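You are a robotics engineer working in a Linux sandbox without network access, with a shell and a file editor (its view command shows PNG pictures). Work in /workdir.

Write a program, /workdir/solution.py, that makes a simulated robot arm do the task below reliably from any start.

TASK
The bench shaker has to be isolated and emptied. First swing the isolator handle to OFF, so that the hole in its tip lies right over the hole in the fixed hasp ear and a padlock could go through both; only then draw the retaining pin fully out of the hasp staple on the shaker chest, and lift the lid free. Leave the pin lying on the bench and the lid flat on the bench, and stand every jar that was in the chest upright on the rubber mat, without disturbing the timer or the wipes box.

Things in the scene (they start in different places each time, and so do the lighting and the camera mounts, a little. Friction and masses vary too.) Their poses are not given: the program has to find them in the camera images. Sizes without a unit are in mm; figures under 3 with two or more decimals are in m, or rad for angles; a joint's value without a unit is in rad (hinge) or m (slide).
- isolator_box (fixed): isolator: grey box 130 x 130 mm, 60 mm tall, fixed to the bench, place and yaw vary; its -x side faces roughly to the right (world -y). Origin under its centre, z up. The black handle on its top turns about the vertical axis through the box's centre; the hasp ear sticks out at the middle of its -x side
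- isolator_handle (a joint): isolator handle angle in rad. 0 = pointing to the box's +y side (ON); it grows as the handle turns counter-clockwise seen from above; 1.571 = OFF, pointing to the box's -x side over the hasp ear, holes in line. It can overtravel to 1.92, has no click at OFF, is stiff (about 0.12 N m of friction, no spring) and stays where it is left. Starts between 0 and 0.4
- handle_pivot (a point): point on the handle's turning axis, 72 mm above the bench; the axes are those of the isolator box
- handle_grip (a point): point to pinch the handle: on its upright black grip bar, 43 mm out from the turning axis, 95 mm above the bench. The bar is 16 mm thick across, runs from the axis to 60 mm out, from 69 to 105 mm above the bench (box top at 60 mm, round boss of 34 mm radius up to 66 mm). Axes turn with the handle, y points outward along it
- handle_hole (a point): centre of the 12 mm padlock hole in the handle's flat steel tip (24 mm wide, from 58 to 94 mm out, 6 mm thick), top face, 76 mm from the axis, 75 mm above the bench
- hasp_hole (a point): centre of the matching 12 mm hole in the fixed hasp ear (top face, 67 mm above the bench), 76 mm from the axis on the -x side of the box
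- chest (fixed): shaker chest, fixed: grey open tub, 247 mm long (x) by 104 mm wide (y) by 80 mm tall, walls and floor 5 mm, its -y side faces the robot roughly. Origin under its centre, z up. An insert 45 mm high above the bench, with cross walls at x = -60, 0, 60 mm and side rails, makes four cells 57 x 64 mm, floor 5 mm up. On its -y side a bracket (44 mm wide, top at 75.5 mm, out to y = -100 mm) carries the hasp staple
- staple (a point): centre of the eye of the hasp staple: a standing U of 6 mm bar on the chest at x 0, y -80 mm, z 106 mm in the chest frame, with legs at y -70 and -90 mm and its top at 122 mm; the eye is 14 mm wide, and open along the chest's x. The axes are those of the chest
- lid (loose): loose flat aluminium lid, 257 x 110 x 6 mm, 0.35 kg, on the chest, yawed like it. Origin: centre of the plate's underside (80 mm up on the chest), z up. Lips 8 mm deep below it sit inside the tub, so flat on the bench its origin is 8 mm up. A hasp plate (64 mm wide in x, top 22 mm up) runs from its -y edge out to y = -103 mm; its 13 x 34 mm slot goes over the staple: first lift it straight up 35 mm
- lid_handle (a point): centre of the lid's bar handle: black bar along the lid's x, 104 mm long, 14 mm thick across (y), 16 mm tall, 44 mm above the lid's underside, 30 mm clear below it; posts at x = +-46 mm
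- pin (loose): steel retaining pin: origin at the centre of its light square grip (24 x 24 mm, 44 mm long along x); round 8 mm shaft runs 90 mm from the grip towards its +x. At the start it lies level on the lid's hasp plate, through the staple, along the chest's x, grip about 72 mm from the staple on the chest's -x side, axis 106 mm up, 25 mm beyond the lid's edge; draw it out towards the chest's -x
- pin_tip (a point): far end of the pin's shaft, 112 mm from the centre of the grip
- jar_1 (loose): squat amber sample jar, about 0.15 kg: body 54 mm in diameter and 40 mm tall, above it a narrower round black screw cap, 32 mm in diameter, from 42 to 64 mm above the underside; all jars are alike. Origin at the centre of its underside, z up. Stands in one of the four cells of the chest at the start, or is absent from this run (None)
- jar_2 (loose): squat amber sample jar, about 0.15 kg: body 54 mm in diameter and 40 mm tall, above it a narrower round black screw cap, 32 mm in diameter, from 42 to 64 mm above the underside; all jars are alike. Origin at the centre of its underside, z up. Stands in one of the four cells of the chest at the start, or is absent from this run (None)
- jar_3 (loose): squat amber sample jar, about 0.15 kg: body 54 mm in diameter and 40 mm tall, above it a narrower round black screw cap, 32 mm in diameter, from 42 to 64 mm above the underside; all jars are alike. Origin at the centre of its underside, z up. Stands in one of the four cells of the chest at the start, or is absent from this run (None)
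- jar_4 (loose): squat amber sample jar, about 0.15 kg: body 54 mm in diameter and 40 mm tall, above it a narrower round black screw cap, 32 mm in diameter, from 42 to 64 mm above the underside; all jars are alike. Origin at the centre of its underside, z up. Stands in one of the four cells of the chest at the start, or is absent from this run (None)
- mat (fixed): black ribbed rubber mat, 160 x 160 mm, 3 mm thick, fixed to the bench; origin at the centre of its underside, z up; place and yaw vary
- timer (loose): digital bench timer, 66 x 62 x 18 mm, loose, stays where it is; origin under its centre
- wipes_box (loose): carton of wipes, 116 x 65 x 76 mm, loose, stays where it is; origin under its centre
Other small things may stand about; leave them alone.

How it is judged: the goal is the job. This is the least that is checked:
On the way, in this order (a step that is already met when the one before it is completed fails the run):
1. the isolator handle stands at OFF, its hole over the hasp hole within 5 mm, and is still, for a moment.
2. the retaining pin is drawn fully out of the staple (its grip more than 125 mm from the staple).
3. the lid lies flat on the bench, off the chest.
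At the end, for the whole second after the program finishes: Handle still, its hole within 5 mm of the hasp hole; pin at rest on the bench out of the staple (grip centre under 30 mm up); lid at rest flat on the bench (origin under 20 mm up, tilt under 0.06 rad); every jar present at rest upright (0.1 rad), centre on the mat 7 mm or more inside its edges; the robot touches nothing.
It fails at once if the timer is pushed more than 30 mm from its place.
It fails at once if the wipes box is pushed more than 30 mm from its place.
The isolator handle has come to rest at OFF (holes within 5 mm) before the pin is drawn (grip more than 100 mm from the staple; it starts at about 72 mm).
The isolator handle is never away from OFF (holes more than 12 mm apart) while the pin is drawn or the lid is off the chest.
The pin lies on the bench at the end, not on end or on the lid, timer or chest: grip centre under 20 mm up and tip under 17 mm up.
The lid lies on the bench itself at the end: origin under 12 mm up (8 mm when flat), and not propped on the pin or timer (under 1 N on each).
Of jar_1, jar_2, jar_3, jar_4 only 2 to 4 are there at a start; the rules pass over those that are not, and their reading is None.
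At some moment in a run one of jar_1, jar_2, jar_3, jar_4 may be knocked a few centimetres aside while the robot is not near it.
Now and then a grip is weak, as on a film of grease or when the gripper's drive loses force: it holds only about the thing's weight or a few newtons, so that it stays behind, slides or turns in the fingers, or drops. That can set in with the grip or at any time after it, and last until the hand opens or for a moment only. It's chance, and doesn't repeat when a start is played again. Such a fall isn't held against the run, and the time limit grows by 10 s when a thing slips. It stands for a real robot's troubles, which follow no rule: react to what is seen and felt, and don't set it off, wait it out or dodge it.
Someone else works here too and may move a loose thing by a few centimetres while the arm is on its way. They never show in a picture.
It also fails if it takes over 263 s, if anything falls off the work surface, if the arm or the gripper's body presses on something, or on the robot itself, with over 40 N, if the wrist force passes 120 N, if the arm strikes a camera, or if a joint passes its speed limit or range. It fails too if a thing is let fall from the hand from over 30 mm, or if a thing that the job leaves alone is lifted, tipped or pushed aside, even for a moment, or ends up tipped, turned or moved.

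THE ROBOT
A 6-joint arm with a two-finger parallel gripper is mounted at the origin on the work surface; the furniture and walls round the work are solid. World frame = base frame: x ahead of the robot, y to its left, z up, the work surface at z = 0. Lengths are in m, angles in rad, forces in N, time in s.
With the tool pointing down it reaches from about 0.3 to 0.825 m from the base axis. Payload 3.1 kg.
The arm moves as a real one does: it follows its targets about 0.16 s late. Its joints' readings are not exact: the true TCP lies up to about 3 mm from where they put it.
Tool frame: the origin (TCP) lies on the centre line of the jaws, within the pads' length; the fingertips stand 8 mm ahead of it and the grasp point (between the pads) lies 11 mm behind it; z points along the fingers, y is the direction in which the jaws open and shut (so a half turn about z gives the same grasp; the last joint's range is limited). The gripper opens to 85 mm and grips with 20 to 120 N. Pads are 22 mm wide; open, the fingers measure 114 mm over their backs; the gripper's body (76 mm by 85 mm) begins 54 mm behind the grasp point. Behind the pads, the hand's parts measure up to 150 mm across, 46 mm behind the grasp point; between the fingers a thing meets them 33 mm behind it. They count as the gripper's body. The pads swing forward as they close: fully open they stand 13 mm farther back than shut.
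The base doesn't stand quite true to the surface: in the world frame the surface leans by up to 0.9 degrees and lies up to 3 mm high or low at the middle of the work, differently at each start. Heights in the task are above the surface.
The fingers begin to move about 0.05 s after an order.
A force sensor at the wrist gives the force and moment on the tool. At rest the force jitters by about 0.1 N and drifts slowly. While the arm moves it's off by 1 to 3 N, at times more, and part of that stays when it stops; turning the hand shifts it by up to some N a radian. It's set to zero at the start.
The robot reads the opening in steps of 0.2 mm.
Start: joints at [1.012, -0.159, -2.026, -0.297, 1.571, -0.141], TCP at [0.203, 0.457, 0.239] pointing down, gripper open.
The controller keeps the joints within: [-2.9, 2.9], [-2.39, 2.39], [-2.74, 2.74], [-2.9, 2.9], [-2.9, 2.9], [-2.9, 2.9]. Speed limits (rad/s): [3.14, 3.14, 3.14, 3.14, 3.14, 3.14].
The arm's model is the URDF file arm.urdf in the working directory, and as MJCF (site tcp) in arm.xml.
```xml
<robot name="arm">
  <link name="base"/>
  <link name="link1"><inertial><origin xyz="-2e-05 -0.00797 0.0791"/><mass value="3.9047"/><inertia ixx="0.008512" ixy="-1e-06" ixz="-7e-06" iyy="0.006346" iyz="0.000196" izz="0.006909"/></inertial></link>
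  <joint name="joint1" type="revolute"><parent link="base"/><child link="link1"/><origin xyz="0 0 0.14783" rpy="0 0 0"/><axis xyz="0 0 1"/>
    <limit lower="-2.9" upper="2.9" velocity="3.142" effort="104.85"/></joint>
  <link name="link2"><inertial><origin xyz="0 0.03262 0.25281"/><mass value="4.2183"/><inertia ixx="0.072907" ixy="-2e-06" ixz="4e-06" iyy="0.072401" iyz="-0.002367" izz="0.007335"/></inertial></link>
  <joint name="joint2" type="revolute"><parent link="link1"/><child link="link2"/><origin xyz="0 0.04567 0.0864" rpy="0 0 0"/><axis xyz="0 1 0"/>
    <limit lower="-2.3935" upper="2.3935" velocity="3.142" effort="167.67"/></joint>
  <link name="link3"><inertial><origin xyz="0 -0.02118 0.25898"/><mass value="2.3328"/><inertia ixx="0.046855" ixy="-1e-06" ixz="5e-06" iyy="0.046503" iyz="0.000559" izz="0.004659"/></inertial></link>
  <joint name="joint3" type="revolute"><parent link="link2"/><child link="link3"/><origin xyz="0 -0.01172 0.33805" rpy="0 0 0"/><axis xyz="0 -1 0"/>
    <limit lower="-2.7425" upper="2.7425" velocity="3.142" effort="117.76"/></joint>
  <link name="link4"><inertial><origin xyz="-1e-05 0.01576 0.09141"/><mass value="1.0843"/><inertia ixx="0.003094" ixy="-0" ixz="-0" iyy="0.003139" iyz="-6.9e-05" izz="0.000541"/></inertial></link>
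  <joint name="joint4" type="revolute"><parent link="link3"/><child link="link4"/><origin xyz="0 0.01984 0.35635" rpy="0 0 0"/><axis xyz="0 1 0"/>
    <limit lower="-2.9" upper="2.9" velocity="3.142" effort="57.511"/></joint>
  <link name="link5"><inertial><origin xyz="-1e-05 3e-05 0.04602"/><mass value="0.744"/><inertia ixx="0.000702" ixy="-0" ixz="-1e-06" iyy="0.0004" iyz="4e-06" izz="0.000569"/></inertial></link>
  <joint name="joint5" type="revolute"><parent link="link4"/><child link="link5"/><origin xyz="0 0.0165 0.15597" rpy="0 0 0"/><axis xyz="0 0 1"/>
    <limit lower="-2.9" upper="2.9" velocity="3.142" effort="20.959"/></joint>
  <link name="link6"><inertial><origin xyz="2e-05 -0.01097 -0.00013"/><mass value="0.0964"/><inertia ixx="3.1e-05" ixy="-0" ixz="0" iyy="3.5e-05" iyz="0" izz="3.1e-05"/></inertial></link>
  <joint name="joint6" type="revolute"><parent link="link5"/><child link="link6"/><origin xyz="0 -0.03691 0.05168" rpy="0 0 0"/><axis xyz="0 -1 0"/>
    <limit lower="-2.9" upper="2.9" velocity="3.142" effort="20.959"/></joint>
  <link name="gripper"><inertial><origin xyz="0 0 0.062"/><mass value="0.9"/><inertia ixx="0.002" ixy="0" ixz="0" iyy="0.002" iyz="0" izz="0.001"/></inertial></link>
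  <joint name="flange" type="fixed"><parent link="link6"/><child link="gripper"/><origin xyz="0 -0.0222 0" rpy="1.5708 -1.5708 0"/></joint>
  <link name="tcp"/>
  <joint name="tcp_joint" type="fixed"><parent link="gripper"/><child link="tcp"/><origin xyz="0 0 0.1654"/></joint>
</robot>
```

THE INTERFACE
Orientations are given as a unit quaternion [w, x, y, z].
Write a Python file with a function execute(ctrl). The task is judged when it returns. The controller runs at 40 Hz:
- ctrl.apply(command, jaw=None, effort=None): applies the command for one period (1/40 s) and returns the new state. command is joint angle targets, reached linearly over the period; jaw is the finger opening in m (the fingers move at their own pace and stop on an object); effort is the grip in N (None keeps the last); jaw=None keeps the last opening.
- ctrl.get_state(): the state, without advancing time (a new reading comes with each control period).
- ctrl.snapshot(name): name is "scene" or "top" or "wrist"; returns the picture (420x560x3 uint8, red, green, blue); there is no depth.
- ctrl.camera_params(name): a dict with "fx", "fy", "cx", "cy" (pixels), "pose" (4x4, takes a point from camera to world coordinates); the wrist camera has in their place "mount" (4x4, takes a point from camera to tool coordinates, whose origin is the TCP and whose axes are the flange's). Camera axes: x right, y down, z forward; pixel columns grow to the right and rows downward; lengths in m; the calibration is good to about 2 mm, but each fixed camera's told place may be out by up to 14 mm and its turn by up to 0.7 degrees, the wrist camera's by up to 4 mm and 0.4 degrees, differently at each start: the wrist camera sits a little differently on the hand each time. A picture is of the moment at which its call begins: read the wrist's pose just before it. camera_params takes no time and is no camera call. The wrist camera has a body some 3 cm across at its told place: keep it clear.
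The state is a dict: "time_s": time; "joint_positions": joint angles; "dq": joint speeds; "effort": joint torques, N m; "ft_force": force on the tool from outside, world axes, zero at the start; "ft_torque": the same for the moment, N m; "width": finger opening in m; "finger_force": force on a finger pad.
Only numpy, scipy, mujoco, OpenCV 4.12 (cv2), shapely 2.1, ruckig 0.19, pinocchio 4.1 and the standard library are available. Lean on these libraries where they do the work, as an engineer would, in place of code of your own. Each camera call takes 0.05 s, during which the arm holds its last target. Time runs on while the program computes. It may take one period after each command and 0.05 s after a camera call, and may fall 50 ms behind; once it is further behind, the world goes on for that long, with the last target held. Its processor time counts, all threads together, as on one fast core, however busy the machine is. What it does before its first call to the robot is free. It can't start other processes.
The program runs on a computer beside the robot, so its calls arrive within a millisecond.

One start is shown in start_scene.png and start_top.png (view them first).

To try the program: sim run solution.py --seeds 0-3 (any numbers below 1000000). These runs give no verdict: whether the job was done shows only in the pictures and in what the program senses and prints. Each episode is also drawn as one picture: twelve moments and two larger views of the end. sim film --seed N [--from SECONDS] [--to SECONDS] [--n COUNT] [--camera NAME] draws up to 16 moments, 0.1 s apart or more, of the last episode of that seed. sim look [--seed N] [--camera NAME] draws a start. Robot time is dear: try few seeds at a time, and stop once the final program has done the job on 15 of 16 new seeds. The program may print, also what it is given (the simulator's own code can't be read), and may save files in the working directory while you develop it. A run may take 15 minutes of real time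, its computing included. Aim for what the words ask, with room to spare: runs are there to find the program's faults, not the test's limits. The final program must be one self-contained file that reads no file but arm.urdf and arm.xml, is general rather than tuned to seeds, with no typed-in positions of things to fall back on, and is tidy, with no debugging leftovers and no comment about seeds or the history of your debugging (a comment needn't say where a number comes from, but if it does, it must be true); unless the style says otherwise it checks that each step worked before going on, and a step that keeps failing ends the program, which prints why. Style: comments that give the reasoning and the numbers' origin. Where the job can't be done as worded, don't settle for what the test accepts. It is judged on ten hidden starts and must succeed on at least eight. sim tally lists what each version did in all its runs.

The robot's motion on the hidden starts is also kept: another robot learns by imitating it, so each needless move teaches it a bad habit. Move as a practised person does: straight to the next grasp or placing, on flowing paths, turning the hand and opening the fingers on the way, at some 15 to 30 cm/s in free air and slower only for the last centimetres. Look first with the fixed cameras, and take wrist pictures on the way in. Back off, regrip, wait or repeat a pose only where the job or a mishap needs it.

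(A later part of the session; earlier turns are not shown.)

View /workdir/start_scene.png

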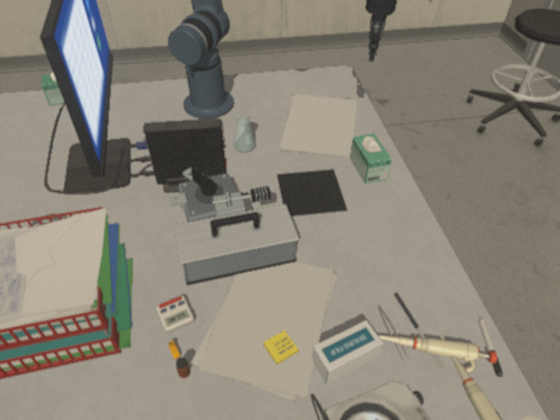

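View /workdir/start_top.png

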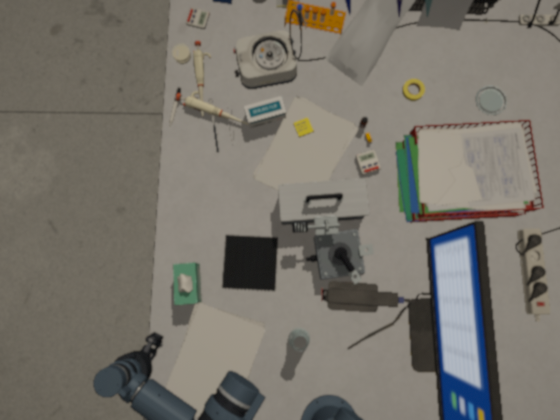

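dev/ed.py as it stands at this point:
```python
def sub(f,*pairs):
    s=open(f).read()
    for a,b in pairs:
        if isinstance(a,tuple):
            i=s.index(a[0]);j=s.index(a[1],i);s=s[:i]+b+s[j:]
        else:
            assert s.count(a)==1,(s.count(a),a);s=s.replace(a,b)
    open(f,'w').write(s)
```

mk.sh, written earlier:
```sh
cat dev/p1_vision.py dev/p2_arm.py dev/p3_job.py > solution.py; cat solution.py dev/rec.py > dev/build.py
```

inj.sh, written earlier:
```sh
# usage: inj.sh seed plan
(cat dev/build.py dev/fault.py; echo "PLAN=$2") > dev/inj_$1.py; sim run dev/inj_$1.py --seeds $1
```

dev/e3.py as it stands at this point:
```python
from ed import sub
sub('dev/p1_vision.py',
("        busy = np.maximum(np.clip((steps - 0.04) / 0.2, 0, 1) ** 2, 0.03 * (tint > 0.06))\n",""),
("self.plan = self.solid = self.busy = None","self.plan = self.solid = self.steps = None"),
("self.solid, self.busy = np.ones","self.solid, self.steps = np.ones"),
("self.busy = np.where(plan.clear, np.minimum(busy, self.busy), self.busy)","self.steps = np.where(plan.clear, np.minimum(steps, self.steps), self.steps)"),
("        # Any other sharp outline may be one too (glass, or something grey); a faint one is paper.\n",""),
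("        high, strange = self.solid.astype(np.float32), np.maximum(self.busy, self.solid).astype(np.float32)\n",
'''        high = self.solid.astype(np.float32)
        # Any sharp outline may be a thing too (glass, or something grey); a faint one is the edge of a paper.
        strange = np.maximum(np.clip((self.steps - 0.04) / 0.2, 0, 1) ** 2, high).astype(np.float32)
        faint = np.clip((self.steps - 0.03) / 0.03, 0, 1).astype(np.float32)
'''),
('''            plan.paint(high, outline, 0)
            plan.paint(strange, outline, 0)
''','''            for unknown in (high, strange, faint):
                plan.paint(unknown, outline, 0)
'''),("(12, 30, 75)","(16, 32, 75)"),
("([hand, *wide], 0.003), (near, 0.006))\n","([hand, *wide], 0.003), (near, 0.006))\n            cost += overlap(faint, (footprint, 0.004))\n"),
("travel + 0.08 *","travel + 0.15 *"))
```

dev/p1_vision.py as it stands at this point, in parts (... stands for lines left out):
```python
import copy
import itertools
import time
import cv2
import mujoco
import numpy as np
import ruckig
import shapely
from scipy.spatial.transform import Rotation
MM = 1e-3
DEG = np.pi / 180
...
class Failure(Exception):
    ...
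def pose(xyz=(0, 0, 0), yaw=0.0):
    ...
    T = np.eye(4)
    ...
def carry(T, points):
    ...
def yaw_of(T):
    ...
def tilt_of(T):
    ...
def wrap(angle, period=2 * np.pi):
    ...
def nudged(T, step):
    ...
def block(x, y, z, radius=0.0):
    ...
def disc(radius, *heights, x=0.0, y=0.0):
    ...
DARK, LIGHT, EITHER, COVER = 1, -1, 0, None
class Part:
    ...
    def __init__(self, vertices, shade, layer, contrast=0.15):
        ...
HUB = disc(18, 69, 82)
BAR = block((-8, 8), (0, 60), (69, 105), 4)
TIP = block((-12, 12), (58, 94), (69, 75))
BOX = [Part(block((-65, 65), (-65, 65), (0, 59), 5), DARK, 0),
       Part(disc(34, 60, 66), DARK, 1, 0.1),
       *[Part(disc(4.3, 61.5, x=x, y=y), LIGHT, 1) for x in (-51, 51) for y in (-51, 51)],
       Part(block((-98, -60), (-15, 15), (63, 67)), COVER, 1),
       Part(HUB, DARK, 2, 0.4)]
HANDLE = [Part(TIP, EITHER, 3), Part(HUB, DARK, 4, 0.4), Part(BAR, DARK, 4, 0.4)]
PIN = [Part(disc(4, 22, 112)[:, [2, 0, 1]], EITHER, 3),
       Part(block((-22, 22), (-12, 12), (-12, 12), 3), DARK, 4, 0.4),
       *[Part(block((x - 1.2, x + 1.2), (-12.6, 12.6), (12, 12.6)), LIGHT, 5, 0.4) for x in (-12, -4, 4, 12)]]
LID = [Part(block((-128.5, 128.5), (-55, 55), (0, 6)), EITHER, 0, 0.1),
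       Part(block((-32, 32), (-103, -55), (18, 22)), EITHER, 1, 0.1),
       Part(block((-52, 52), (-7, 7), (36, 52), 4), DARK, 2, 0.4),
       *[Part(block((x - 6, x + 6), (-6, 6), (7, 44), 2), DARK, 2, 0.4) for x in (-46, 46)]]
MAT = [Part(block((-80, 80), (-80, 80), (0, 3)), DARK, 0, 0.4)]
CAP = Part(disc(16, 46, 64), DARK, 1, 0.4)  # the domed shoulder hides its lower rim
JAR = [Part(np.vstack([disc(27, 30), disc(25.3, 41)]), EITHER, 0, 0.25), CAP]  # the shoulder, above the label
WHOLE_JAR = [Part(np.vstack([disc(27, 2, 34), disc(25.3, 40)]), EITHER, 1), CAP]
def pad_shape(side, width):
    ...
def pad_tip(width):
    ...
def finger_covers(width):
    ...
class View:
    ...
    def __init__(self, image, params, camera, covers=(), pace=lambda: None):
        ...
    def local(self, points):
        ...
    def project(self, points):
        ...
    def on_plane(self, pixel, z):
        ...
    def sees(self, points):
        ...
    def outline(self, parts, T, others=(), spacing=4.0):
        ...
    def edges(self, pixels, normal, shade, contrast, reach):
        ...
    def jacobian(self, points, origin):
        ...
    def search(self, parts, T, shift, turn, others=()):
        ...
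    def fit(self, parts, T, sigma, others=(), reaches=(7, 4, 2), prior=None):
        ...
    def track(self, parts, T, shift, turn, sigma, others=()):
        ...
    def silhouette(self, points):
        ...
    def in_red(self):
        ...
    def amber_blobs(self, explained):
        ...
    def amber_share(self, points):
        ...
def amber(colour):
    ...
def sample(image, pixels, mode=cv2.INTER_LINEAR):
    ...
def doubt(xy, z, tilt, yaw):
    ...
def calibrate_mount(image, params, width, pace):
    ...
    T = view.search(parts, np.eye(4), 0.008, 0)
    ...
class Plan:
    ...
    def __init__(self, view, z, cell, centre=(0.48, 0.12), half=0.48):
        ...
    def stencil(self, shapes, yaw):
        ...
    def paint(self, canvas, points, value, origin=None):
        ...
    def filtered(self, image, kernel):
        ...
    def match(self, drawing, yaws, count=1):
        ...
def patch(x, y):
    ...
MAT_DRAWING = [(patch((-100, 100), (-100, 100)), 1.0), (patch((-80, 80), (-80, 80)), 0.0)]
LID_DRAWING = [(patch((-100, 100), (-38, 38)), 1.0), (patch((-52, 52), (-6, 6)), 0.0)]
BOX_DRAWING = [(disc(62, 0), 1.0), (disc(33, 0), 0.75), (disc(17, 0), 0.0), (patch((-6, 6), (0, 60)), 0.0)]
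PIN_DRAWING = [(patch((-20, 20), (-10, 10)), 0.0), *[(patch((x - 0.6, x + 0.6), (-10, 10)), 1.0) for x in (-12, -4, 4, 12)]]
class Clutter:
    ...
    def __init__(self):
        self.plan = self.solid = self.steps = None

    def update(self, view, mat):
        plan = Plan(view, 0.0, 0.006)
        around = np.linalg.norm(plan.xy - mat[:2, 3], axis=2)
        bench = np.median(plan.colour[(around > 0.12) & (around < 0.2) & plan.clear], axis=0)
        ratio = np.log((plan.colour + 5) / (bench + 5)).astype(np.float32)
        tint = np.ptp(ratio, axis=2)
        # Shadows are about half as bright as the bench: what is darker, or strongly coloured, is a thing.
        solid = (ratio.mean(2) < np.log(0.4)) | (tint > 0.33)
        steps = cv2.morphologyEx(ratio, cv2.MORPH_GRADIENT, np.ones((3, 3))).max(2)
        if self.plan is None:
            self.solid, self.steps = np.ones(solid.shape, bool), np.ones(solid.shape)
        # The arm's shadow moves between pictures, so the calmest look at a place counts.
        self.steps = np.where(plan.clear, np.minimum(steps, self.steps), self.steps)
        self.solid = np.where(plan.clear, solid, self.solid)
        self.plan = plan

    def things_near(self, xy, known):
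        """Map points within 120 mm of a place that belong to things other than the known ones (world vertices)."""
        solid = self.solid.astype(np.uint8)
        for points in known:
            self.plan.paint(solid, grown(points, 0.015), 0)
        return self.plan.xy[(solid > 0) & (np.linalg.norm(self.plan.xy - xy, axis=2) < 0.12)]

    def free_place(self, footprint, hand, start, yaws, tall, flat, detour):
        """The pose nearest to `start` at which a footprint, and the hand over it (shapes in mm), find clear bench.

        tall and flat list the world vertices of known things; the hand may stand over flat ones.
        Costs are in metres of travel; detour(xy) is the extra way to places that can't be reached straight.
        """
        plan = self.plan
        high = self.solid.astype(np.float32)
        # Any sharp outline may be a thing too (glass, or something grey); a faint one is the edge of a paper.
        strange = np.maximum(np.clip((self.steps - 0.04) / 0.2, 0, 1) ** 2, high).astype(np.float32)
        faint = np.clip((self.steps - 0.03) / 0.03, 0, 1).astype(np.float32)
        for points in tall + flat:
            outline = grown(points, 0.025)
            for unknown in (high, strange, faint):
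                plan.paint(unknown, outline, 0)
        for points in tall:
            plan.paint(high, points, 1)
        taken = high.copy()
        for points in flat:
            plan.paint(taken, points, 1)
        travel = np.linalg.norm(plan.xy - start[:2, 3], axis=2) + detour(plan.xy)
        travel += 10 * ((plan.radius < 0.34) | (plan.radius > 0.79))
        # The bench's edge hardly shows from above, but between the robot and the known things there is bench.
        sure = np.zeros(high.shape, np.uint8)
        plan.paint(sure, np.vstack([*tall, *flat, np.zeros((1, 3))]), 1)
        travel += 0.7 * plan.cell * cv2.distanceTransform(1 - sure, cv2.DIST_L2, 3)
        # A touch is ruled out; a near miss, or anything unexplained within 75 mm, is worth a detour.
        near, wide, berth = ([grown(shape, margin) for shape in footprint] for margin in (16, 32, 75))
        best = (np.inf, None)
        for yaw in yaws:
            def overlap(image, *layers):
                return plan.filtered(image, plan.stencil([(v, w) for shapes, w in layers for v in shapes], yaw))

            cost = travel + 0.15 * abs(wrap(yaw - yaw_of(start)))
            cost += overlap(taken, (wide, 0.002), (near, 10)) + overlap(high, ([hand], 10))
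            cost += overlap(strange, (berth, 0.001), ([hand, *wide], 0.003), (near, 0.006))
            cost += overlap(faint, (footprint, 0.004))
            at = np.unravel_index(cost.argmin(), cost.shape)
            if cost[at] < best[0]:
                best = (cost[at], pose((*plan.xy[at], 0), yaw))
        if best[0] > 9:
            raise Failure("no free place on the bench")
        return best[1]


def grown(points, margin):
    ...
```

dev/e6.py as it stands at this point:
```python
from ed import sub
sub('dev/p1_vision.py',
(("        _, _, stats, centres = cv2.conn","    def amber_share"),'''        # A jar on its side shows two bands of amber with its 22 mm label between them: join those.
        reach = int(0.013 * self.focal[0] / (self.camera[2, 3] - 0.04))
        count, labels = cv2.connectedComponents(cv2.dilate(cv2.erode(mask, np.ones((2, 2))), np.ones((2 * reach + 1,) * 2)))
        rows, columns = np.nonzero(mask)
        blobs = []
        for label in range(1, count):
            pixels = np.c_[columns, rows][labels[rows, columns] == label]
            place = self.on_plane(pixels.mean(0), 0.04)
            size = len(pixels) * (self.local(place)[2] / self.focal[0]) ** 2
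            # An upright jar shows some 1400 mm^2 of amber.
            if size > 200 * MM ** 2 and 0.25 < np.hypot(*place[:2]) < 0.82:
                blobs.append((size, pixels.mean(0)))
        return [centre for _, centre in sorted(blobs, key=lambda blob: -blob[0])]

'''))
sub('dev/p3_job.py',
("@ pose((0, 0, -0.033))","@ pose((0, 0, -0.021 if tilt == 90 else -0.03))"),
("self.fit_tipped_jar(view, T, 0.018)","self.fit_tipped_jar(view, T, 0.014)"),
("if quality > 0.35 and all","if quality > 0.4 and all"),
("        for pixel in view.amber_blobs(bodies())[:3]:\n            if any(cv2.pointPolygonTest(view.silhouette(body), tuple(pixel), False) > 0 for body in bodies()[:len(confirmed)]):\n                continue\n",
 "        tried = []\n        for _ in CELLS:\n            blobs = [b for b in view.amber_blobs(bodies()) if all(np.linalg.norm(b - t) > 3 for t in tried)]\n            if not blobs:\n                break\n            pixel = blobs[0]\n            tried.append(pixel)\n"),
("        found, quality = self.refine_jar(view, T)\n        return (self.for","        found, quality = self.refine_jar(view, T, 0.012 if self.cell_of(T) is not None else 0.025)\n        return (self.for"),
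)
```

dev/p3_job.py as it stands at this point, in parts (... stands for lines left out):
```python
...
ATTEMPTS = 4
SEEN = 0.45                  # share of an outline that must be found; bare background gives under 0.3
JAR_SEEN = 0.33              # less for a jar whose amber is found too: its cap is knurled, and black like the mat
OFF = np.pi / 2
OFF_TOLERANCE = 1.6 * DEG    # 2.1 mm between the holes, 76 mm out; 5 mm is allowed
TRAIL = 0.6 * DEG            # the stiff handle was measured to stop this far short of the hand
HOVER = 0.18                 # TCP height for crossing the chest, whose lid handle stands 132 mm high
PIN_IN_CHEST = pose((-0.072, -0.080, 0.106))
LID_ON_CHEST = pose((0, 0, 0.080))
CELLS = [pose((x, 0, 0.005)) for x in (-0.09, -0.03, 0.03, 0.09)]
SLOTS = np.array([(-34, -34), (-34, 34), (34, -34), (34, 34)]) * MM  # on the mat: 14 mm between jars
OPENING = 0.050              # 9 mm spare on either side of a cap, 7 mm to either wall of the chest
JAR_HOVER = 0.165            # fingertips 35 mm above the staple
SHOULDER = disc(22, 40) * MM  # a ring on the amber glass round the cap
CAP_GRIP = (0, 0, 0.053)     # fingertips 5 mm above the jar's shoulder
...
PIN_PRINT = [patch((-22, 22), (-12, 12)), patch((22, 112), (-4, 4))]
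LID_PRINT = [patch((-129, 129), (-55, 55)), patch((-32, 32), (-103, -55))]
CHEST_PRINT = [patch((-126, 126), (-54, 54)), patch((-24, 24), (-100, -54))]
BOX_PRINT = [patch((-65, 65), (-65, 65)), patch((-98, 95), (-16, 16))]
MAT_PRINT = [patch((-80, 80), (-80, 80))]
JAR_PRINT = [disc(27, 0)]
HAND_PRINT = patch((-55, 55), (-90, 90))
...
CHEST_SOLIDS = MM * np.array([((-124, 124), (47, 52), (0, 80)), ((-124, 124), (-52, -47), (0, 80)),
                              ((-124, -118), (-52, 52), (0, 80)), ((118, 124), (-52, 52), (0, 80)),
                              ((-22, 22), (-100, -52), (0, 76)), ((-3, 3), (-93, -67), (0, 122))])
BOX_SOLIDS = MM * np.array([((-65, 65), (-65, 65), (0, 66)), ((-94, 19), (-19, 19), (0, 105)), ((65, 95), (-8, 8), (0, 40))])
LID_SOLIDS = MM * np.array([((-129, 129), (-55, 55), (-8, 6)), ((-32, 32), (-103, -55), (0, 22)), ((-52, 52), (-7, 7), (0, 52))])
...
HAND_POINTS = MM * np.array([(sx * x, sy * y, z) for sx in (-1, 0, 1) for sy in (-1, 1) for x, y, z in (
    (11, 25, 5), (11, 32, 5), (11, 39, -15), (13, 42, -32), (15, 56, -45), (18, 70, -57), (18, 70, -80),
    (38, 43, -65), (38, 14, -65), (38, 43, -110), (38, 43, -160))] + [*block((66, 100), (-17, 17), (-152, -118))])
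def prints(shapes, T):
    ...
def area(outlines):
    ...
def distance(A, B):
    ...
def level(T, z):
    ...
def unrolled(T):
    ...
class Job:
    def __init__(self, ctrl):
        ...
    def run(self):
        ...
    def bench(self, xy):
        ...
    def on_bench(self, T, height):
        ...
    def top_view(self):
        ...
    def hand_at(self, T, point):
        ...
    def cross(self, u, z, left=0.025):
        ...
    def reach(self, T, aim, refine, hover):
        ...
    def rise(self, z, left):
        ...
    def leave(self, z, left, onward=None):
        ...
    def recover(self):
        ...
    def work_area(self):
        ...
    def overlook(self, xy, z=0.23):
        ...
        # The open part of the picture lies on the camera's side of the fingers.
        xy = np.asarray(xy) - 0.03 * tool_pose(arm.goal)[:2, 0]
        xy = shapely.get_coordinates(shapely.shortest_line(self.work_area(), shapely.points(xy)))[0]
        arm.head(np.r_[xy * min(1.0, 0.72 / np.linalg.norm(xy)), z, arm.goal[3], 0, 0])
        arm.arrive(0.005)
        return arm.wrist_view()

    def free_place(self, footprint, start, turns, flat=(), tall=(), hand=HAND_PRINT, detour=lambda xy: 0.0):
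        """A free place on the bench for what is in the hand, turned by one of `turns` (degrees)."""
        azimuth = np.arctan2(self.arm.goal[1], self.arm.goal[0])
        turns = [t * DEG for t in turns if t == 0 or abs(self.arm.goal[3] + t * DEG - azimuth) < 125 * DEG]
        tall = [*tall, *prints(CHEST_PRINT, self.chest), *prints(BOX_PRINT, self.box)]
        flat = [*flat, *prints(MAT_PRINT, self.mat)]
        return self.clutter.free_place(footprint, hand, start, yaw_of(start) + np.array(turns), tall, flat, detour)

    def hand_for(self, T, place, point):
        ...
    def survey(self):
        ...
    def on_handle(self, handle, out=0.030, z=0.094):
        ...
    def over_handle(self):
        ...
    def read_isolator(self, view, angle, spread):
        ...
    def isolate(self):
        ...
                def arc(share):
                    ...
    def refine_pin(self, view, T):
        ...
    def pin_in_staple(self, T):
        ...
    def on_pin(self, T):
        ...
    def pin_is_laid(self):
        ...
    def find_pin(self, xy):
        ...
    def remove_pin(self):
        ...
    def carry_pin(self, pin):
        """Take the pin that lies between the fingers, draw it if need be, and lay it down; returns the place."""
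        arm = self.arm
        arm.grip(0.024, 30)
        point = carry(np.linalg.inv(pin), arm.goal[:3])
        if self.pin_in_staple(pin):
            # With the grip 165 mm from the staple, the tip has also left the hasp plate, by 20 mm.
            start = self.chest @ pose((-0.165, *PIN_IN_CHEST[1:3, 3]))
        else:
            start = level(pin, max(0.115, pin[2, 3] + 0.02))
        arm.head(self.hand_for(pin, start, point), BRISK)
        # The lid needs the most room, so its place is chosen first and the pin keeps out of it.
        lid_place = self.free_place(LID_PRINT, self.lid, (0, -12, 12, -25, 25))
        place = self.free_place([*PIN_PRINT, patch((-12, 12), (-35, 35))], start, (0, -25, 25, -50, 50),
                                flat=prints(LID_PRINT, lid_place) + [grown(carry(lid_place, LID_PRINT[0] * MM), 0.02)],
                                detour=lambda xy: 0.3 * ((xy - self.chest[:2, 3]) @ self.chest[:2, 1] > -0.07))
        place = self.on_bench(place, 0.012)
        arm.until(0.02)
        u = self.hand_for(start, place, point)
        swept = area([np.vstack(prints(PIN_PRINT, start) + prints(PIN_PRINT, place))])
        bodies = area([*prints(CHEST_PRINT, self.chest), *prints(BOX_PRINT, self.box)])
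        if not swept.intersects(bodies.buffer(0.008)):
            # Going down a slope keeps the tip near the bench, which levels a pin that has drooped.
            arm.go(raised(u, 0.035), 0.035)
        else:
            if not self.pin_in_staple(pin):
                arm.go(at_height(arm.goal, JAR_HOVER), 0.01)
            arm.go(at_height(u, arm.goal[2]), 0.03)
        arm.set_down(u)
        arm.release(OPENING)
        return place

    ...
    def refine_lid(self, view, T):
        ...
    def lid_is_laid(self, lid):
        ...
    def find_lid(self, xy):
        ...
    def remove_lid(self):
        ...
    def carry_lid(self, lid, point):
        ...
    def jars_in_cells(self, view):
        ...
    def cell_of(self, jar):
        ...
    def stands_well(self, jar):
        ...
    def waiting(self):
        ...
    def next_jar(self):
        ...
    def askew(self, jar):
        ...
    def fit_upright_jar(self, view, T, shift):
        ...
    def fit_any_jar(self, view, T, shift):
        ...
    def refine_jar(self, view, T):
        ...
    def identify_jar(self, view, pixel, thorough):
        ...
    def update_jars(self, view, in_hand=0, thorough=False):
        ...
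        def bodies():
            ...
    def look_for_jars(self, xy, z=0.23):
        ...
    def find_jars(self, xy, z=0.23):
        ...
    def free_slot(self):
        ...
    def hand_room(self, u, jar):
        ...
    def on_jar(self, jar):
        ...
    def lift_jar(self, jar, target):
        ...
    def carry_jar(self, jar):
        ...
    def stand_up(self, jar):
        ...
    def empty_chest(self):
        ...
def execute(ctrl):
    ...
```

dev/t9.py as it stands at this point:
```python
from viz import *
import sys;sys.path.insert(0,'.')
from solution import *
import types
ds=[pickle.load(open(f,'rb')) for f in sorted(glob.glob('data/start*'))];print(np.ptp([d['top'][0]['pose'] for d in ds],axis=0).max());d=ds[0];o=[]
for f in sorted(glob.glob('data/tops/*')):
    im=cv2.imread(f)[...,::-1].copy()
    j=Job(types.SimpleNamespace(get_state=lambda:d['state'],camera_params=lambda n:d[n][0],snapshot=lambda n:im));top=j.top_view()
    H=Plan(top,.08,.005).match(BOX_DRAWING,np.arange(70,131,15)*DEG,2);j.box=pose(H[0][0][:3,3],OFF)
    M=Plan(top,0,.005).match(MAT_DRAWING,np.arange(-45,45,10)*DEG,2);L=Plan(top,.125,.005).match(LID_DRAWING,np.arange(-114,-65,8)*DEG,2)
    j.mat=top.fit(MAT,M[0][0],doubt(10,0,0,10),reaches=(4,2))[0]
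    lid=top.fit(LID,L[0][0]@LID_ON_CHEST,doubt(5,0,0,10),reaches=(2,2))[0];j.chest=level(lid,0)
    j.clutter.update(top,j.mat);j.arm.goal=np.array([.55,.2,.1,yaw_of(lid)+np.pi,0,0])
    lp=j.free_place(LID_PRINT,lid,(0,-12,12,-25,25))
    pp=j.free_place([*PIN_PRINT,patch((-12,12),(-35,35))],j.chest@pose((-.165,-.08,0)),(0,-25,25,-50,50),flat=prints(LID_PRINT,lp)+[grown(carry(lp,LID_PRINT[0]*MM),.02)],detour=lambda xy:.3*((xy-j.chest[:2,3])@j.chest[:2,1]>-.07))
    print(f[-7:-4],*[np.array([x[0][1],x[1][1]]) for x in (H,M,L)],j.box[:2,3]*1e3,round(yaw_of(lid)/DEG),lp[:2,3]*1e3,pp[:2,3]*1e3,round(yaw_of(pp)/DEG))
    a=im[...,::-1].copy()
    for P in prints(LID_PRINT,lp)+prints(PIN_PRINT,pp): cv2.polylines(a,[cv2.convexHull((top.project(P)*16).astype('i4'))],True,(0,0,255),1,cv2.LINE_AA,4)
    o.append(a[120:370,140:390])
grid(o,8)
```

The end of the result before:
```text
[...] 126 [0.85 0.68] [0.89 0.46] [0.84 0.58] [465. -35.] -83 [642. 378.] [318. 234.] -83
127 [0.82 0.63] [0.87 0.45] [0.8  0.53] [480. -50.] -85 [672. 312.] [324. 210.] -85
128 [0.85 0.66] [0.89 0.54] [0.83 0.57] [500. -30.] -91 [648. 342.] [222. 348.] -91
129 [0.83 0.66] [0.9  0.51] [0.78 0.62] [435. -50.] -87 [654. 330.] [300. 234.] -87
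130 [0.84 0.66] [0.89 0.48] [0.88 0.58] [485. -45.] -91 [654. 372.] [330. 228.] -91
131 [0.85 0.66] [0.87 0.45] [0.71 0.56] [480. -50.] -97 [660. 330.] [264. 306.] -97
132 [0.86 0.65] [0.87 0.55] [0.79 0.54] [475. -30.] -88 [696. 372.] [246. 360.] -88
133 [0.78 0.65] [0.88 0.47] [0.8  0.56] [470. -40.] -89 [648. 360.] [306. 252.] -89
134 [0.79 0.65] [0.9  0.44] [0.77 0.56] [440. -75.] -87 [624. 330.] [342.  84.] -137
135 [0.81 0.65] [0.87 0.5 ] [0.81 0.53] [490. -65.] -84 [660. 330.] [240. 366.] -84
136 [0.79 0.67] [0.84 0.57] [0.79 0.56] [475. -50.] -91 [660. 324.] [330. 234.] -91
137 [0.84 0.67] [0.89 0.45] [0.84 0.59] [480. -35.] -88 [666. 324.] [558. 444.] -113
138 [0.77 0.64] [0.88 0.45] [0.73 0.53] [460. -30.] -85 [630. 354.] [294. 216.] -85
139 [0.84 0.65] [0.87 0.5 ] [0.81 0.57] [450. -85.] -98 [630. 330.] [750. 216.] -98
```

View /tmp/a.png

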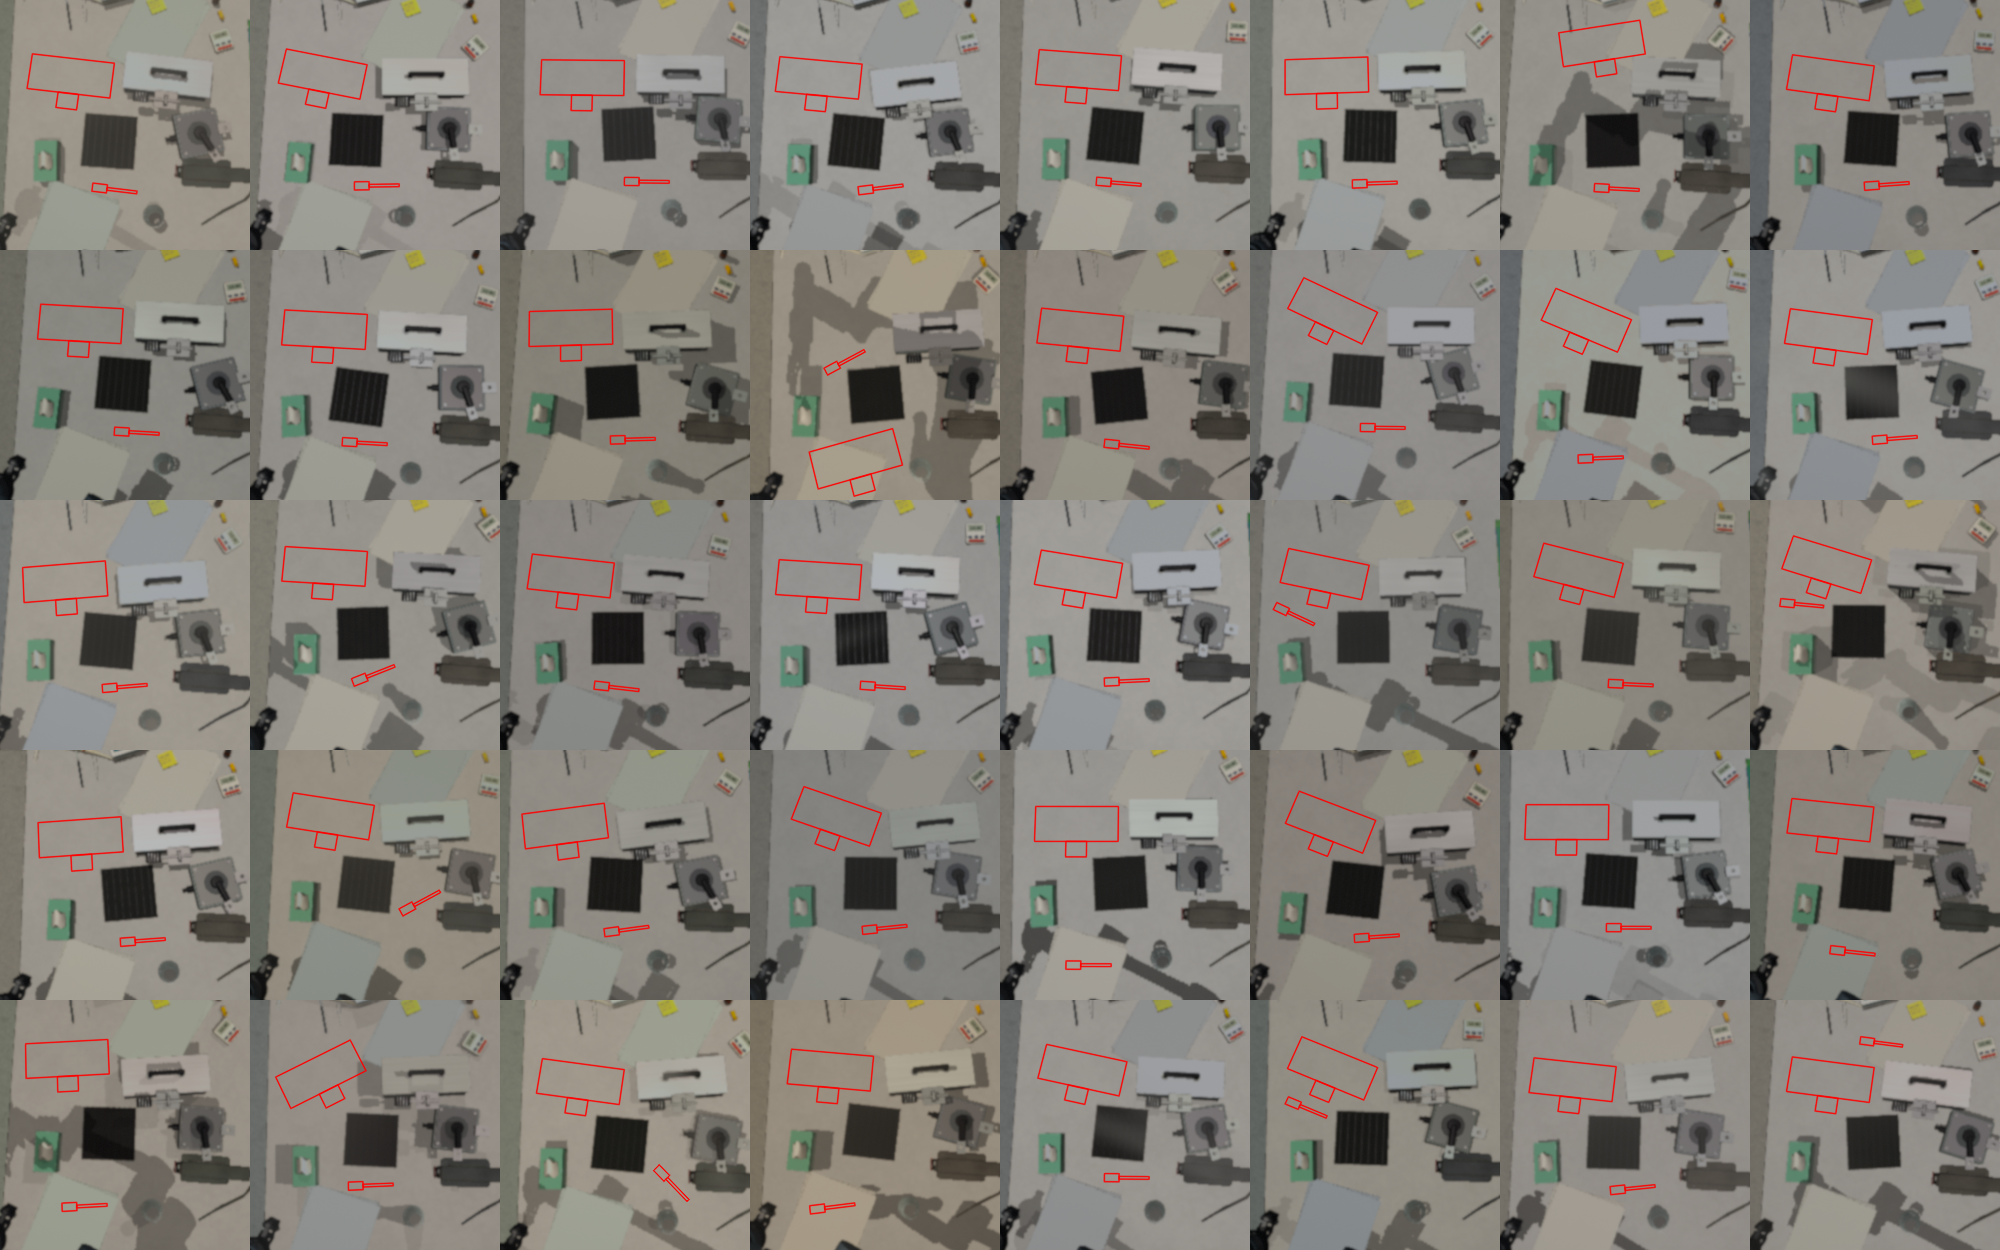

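```bash
cd /workdir; cat > dev/e10.py <<'E'
from ed import sub
sub('dev/p1_vision.py',
(("        # Shadows are about half","    def things_near"),'''        steps = cv2.morphologyEx(ratio, cv2.MORPH_GRADIENT, np.ones((3, 3))).max(2)
        if self.plan is None:
            self.tint, self.steps, self.shade = np.ones(tint.shape), np.ones(tint.shape), np.full(tint.shape, -1.0)
        # The arm's shadow moves between pictures, so the calmest and lightest look at a place counts.
        self.steps = np.where(plan.clear, np.minimum(steps, self.steps), self.steps)
        self.shade = np.where(plan.clear, np.maximum(ratio.mean(2), self.shade), self.shade)
        self.tint = np.where(plan.clear, tint, self.tint)
        # Shadows are about half as bright as the bench: what is darker, or strongly coloured, is a thing.
        self.solid = (self.shade < np.log(0.4)) | (self.tint > 0.33)
        self.plan = plan

'''),
("self.plan = self.solid = self.steps = None","self.plan = self.steps = self.shade = self.tint = self.solid = None"),
("travel += 0.7 * plan.cell","travel += 1.1 * plan.cell"),
("(berth, 0.001), ([hand, *wide], 0.003), (near, 0.006))","(berth, 0.001), ([grown(hand, 35), *wide], 0.003), ([hand, *near], 0.008))"),
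("detour(xy) is the extra way to places that can't be reached straight.","barred(xy) marks places that can't be reached straight."),
("flat, detour):","flat, barred):"),
(" + detour(plan.xy)\n        travel += 10 * ((plan.radius < 0.34) | (plan.radius > 0.79))","\n        travel += 10 * ((plan.radius < 0.34) | (plan.radius > 0.79) | barred(plan.xy))"))
sub('dev/p3_job.py',("detour=lambda xy: 0.0","barred=lambda xy: False"),("tall, flat, detour)","tall, flat, barred)"),
("detour=lambda xy: 0.3 * ((xy - self.chest[:2, 3]) @ self.chest[:2, 1] > -0.07))","barred=lambda xy: (xy - self.chest[:2, 3]) @ self.chest[:2, 1] > -0.07)"),
("        # The lid needs the most room, so its place is chosen first and the pin keeps out of it.\n","        # The lid needs the most room, so its place is chosen first and the pin keeps out of it.\n        # The pin also stays on the staple's side of the chest, or its shaft would sweep the lid's bar.\n"))
sub('dev/t9.py',("detour=lambda xy:.3*(","barred=lambda xy:("))
E
python dev/e10.py; sh dev/mk.sh; python dev/t9.py | awk '{print $1,$(NF-4),$(NF-3),$(NF-2),$(NF-1),$NF}' | paste - - - ; sh dev/inj.sh 106 "[(24,.95,.5,-.7)]";  sim run dev/build.py --seeds 111,121,125,128,134,139
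```

```text
seed 106: ran (36.93 s)
  peaks (forces smoothed over 0.04 s; joint_speed as a share of its limit): {'wrist_N': 16.55, 'joint_speed': 0.43}
  printed:
    7.3 isolate 89.86
    10.7 INJECT 24 [0.564 0.189 0.1  ]
    13.6 remove_pin [324.9 239.3  10.1] yaw -95.39 tilt [-0.1 -4.9]
    20.9 remove_lid ('[660.3 318.2   6.3] yaw -104.69 tilt [ 0.7 -0.1]', 2)
    35.5 find_jars ['[428.1 240.1   1. ] yaw -0.00 tilt [0. 0.]', '[495.2 242.    0.8] yaw 0.00 tilt [-0. -0.]']
    35.5 empty_chest [[-34.0, 36.0, 5.0], [34.0, 35.0, 5.0]]
    Done: isolator OFF, pin and lid on the bench, 2 jars on the mat.
    data/run_1799229323_563.pkl
seed 106 drawn, picture: /workdir/pics/film_26_106.png
1 run
seed 111: ran (37.12 s, 0.07 s of it while the program computed)
  peaks (forces smoothed over 0.04 s; joint_speed as a share of its limit): {'wrist_N': 12.41, 'joint_speed': 0.43}; upsets: ['jar_1 knocked at 12.0 s']
  printed:
    7.2 isolate 90.03
    13.2 remove_pin [313.  257.   13.4] yaw -88.83 tilt [ 0.7 -4.2]
    20.8 remove_lid ('[660.  312.5   6.1] yaw -100.31 tilt [1.  1.6]', 2)
    35.6 find_jars ['[416.8 246.6   4.5] yaw 0.00 tilt [0. 0.]', '[484.4 249.4   4.4] yaw 0.00 tilt [0. 0.]']
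    35.6 empty_chest [[-34.0, 37.0, 5.0], [34.0, 36.0, 5.0]]
    Done: isolator OFF, pin and lid on the bench, 2 jars on the mat.
    data/run_1799229400_429.pkl
seed 121: ran (49.87 s, 0.09 s of it while the program computed)
  peaks (forces smoothed over 0.04 s; joint_speed as a share of its limit): {'wrist_N': 13.48, 'joint_speed': 0.43}
  printed:
    7.0 isolate 89.97
    13.1 remove_pin [325.1 215.2  12.6] yaw -89.87 tilt [ 0.1 -4.5]
    20.5 remove_lid ('[659.8 324.2   4.7] yaw -101.56 tilt [ 1.  -0.4]', 4)
    48.4 find_jars ['[430.9 176.3   1.6] yaw -0.00 tilt [0. 0.]', '[432.  244.1   5. ] yaw -0.00 tilt [ 0. -0.]', '[499.  244.    2.4] yaw -0.00 tilt [-0.  0.]', '[ 4.990e+02  1.804e+02 -1.000e-01] yaw -0.00 tilt [-0.  0.]']
    48.4 empty_chest [[-34.0, -31.0, 5.0], [-33.0, 37.0, 8.0], [34.0, 37.0, 6.0], [34.0, -27.0, 3.0]]
    Done: isolator OFF, pin and lid on the bench, 4 jars on the mat.
    data/run_1799229443_302.pkl
seed 125: ran (43.52 s, 0.12 s of it while the program computed)
  peaks (forces smoothed over 0.04 s; joint_speed as a share of its limit): {'wrist_N': 13.82, 'joint_speed': 0.42}
  printed:
    7.0 isolate 90.01
    13.1 remove_pin [312.8 263.    9. ] yaw -86.38 tilt [ 0.1 -4.1]
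    20.8 remove_lid ('[642.2 355.4   3.4] yaw -97.94 tilt [ 0.7 -0.2]', 3)
    42.0 find_jars ['[419.1 272.6   1. ] yaw 0.00 tilt [-0.  0.]', '[412.9 205.4  -1.9] yaw 0.00 tilt [-0.  0.]', '[486.7 265.4  -0.6] yaw 0.00 tilt [ 0. -0.]']
    42.0 empty_chest [[-34.0, 36.0, 6.0], [-34.0, -32.0, 3.0], [34.0, 35.0, 4.0]]
    Done: isolator OFF, pin and lid on the bench, 3 jars on the mat.
    data/run_1799229417_175.pkl
seed 128: ran (50.13 s, 0.2 s of it while the program computed)
  peaks (forces smoothed over 0.04 s; joint_speed as a share of its limit): {'wrist_N': 13.76, 'joint_speed': 0.43}
  printed:
    7.2 isolate 89.92
    13.2 remove_pin [324.8 281.6  13.4] yaw -91.13 tilt [ 0.5 -5.4]
    20.8 remove_lid ('[647.7 336.5   3.8] yaw -92.25 tilt [ 1.5 -0.1]', 4)
    48.6 find_jars ['[424.4 169.    1.5] yaw 0.00 tilt [0. 0.]', '[424.2 236.6   3.8] yaw -0.00 tilt [ 0. -0.]', '[491.9 237.6   1.3] yaw 0.00 tilt [0. 0.]', '[4.929e+02 1.753e+02 2.000e-01] yaw 0.00 tilt [0. 0.]']
    48.6 empty_chest [[-34.0, -32.0, 4.0], [-33.0, 36.0, 7.0], [35.0, 36.0, 4.0], [34.0, -27.0, 3.0]]
    Done: isolator OFF, pin and lid on the bench, 4 jars on the mat.
    data/run_1799229429_894.pkl
seed 134: ran (36.62 s, 0.14 s of it while the program computed)
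  peaks (forces smoothed over 0.04 s; joint_speed as a share of its limit): {'wrist_N': 17.72, 'joint_speed': 0.43}; upsets: ['jar_1 knocked at 10.8 s']
  printed:
    7.1 isolate 90.12
    13.1 remove_pin [324.1 277.1  14.6] yaw -86.94 tilt [ 0.8 -5.7]
    20.5 remove_lid ('[653.9 341.2   3.3] yaw -98.83 tilt [ 1.2 -0.7]', 2)
    35.1 find_jars ['[4.291e+02 2.618e+02 4.000e-01] yaw -0.00 tilt [0. 0.]', '[421.3 195.3  -1.3] yaw -0.00 tilt [0. 0.]']
    35.1 empty_chest [[-33.0, 36.0, 5.0], [-34.0, -31.0, 4.0]]
    Done: isolator OFF, pin and lid on the bench, 2 jars on the mat.
    data/run_1799229485_881.pkl
seed 139: ran (55.93 s, 0.07 s of it while the program computed)
  peaks (forces smoothed over 0.04 s; joint_speed as a share of its limit): {'wrist_N': 12.06, 'joint_speed': 0.43}; upsets: ['jar_4 knocked at 35.0 s']
  printed:
    7.1 isolate 90.02
    13.4 remove_pin [319.3 269.1  16.4] yaw -96.56 tilt [-0.2 -5.1]
    20.9 remove_lid ('[653.9 335.5   6. ] yaw -96.05 tilt [ 1.3 -0.5]', 4)
    38.7 identify_jar ('[535.8 205.2   2.7] yaw -0.00 tilt [ 0. -0.]', 0.8)
    54.5 find_jars ['[435.  163.6   2.4] yaw 0.00 tilt [0. 0.]', '[497.7 236.6   4.3] yaw 0.00 tilt [0. 0.]', '[430.5 230.7   5. ] yaw 0.00 tilt [0. 0.]', '[503.2 168.8   3.6] yaw 0.00 tilt [0. 0.]']
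    54.5 empty_chest [[-33.0, -33.0, 2.0], [35.0, 35.0, 4.0], [-32.0, 34.0, 5.0], [35.0, -33.0, 3.0]]
    Done: isolator OFF, pin and lid on the bench, 4 jars on the mat.
    data/run_1799229516_239.pkl
seed 111 drawn, picture: /workdir/pics/film_32_111.png
seed 121 drawn, picture: /workdir/pics/film_32_121.png
seed 125 drawn, picture: /workdir/pics/film_32_125.png
seed 128 drawn, picture: /workdir/pics/film_32_128.png
seed 134 drawn, picture: /workdir/pics/film_32_134.png
seed 139 drawn, picture: /workdir/pics/film_32_139.png
6 run
awk: cmd. line:1: (FILENAME=- FNR=1) fatal: attempt to access field -3
```

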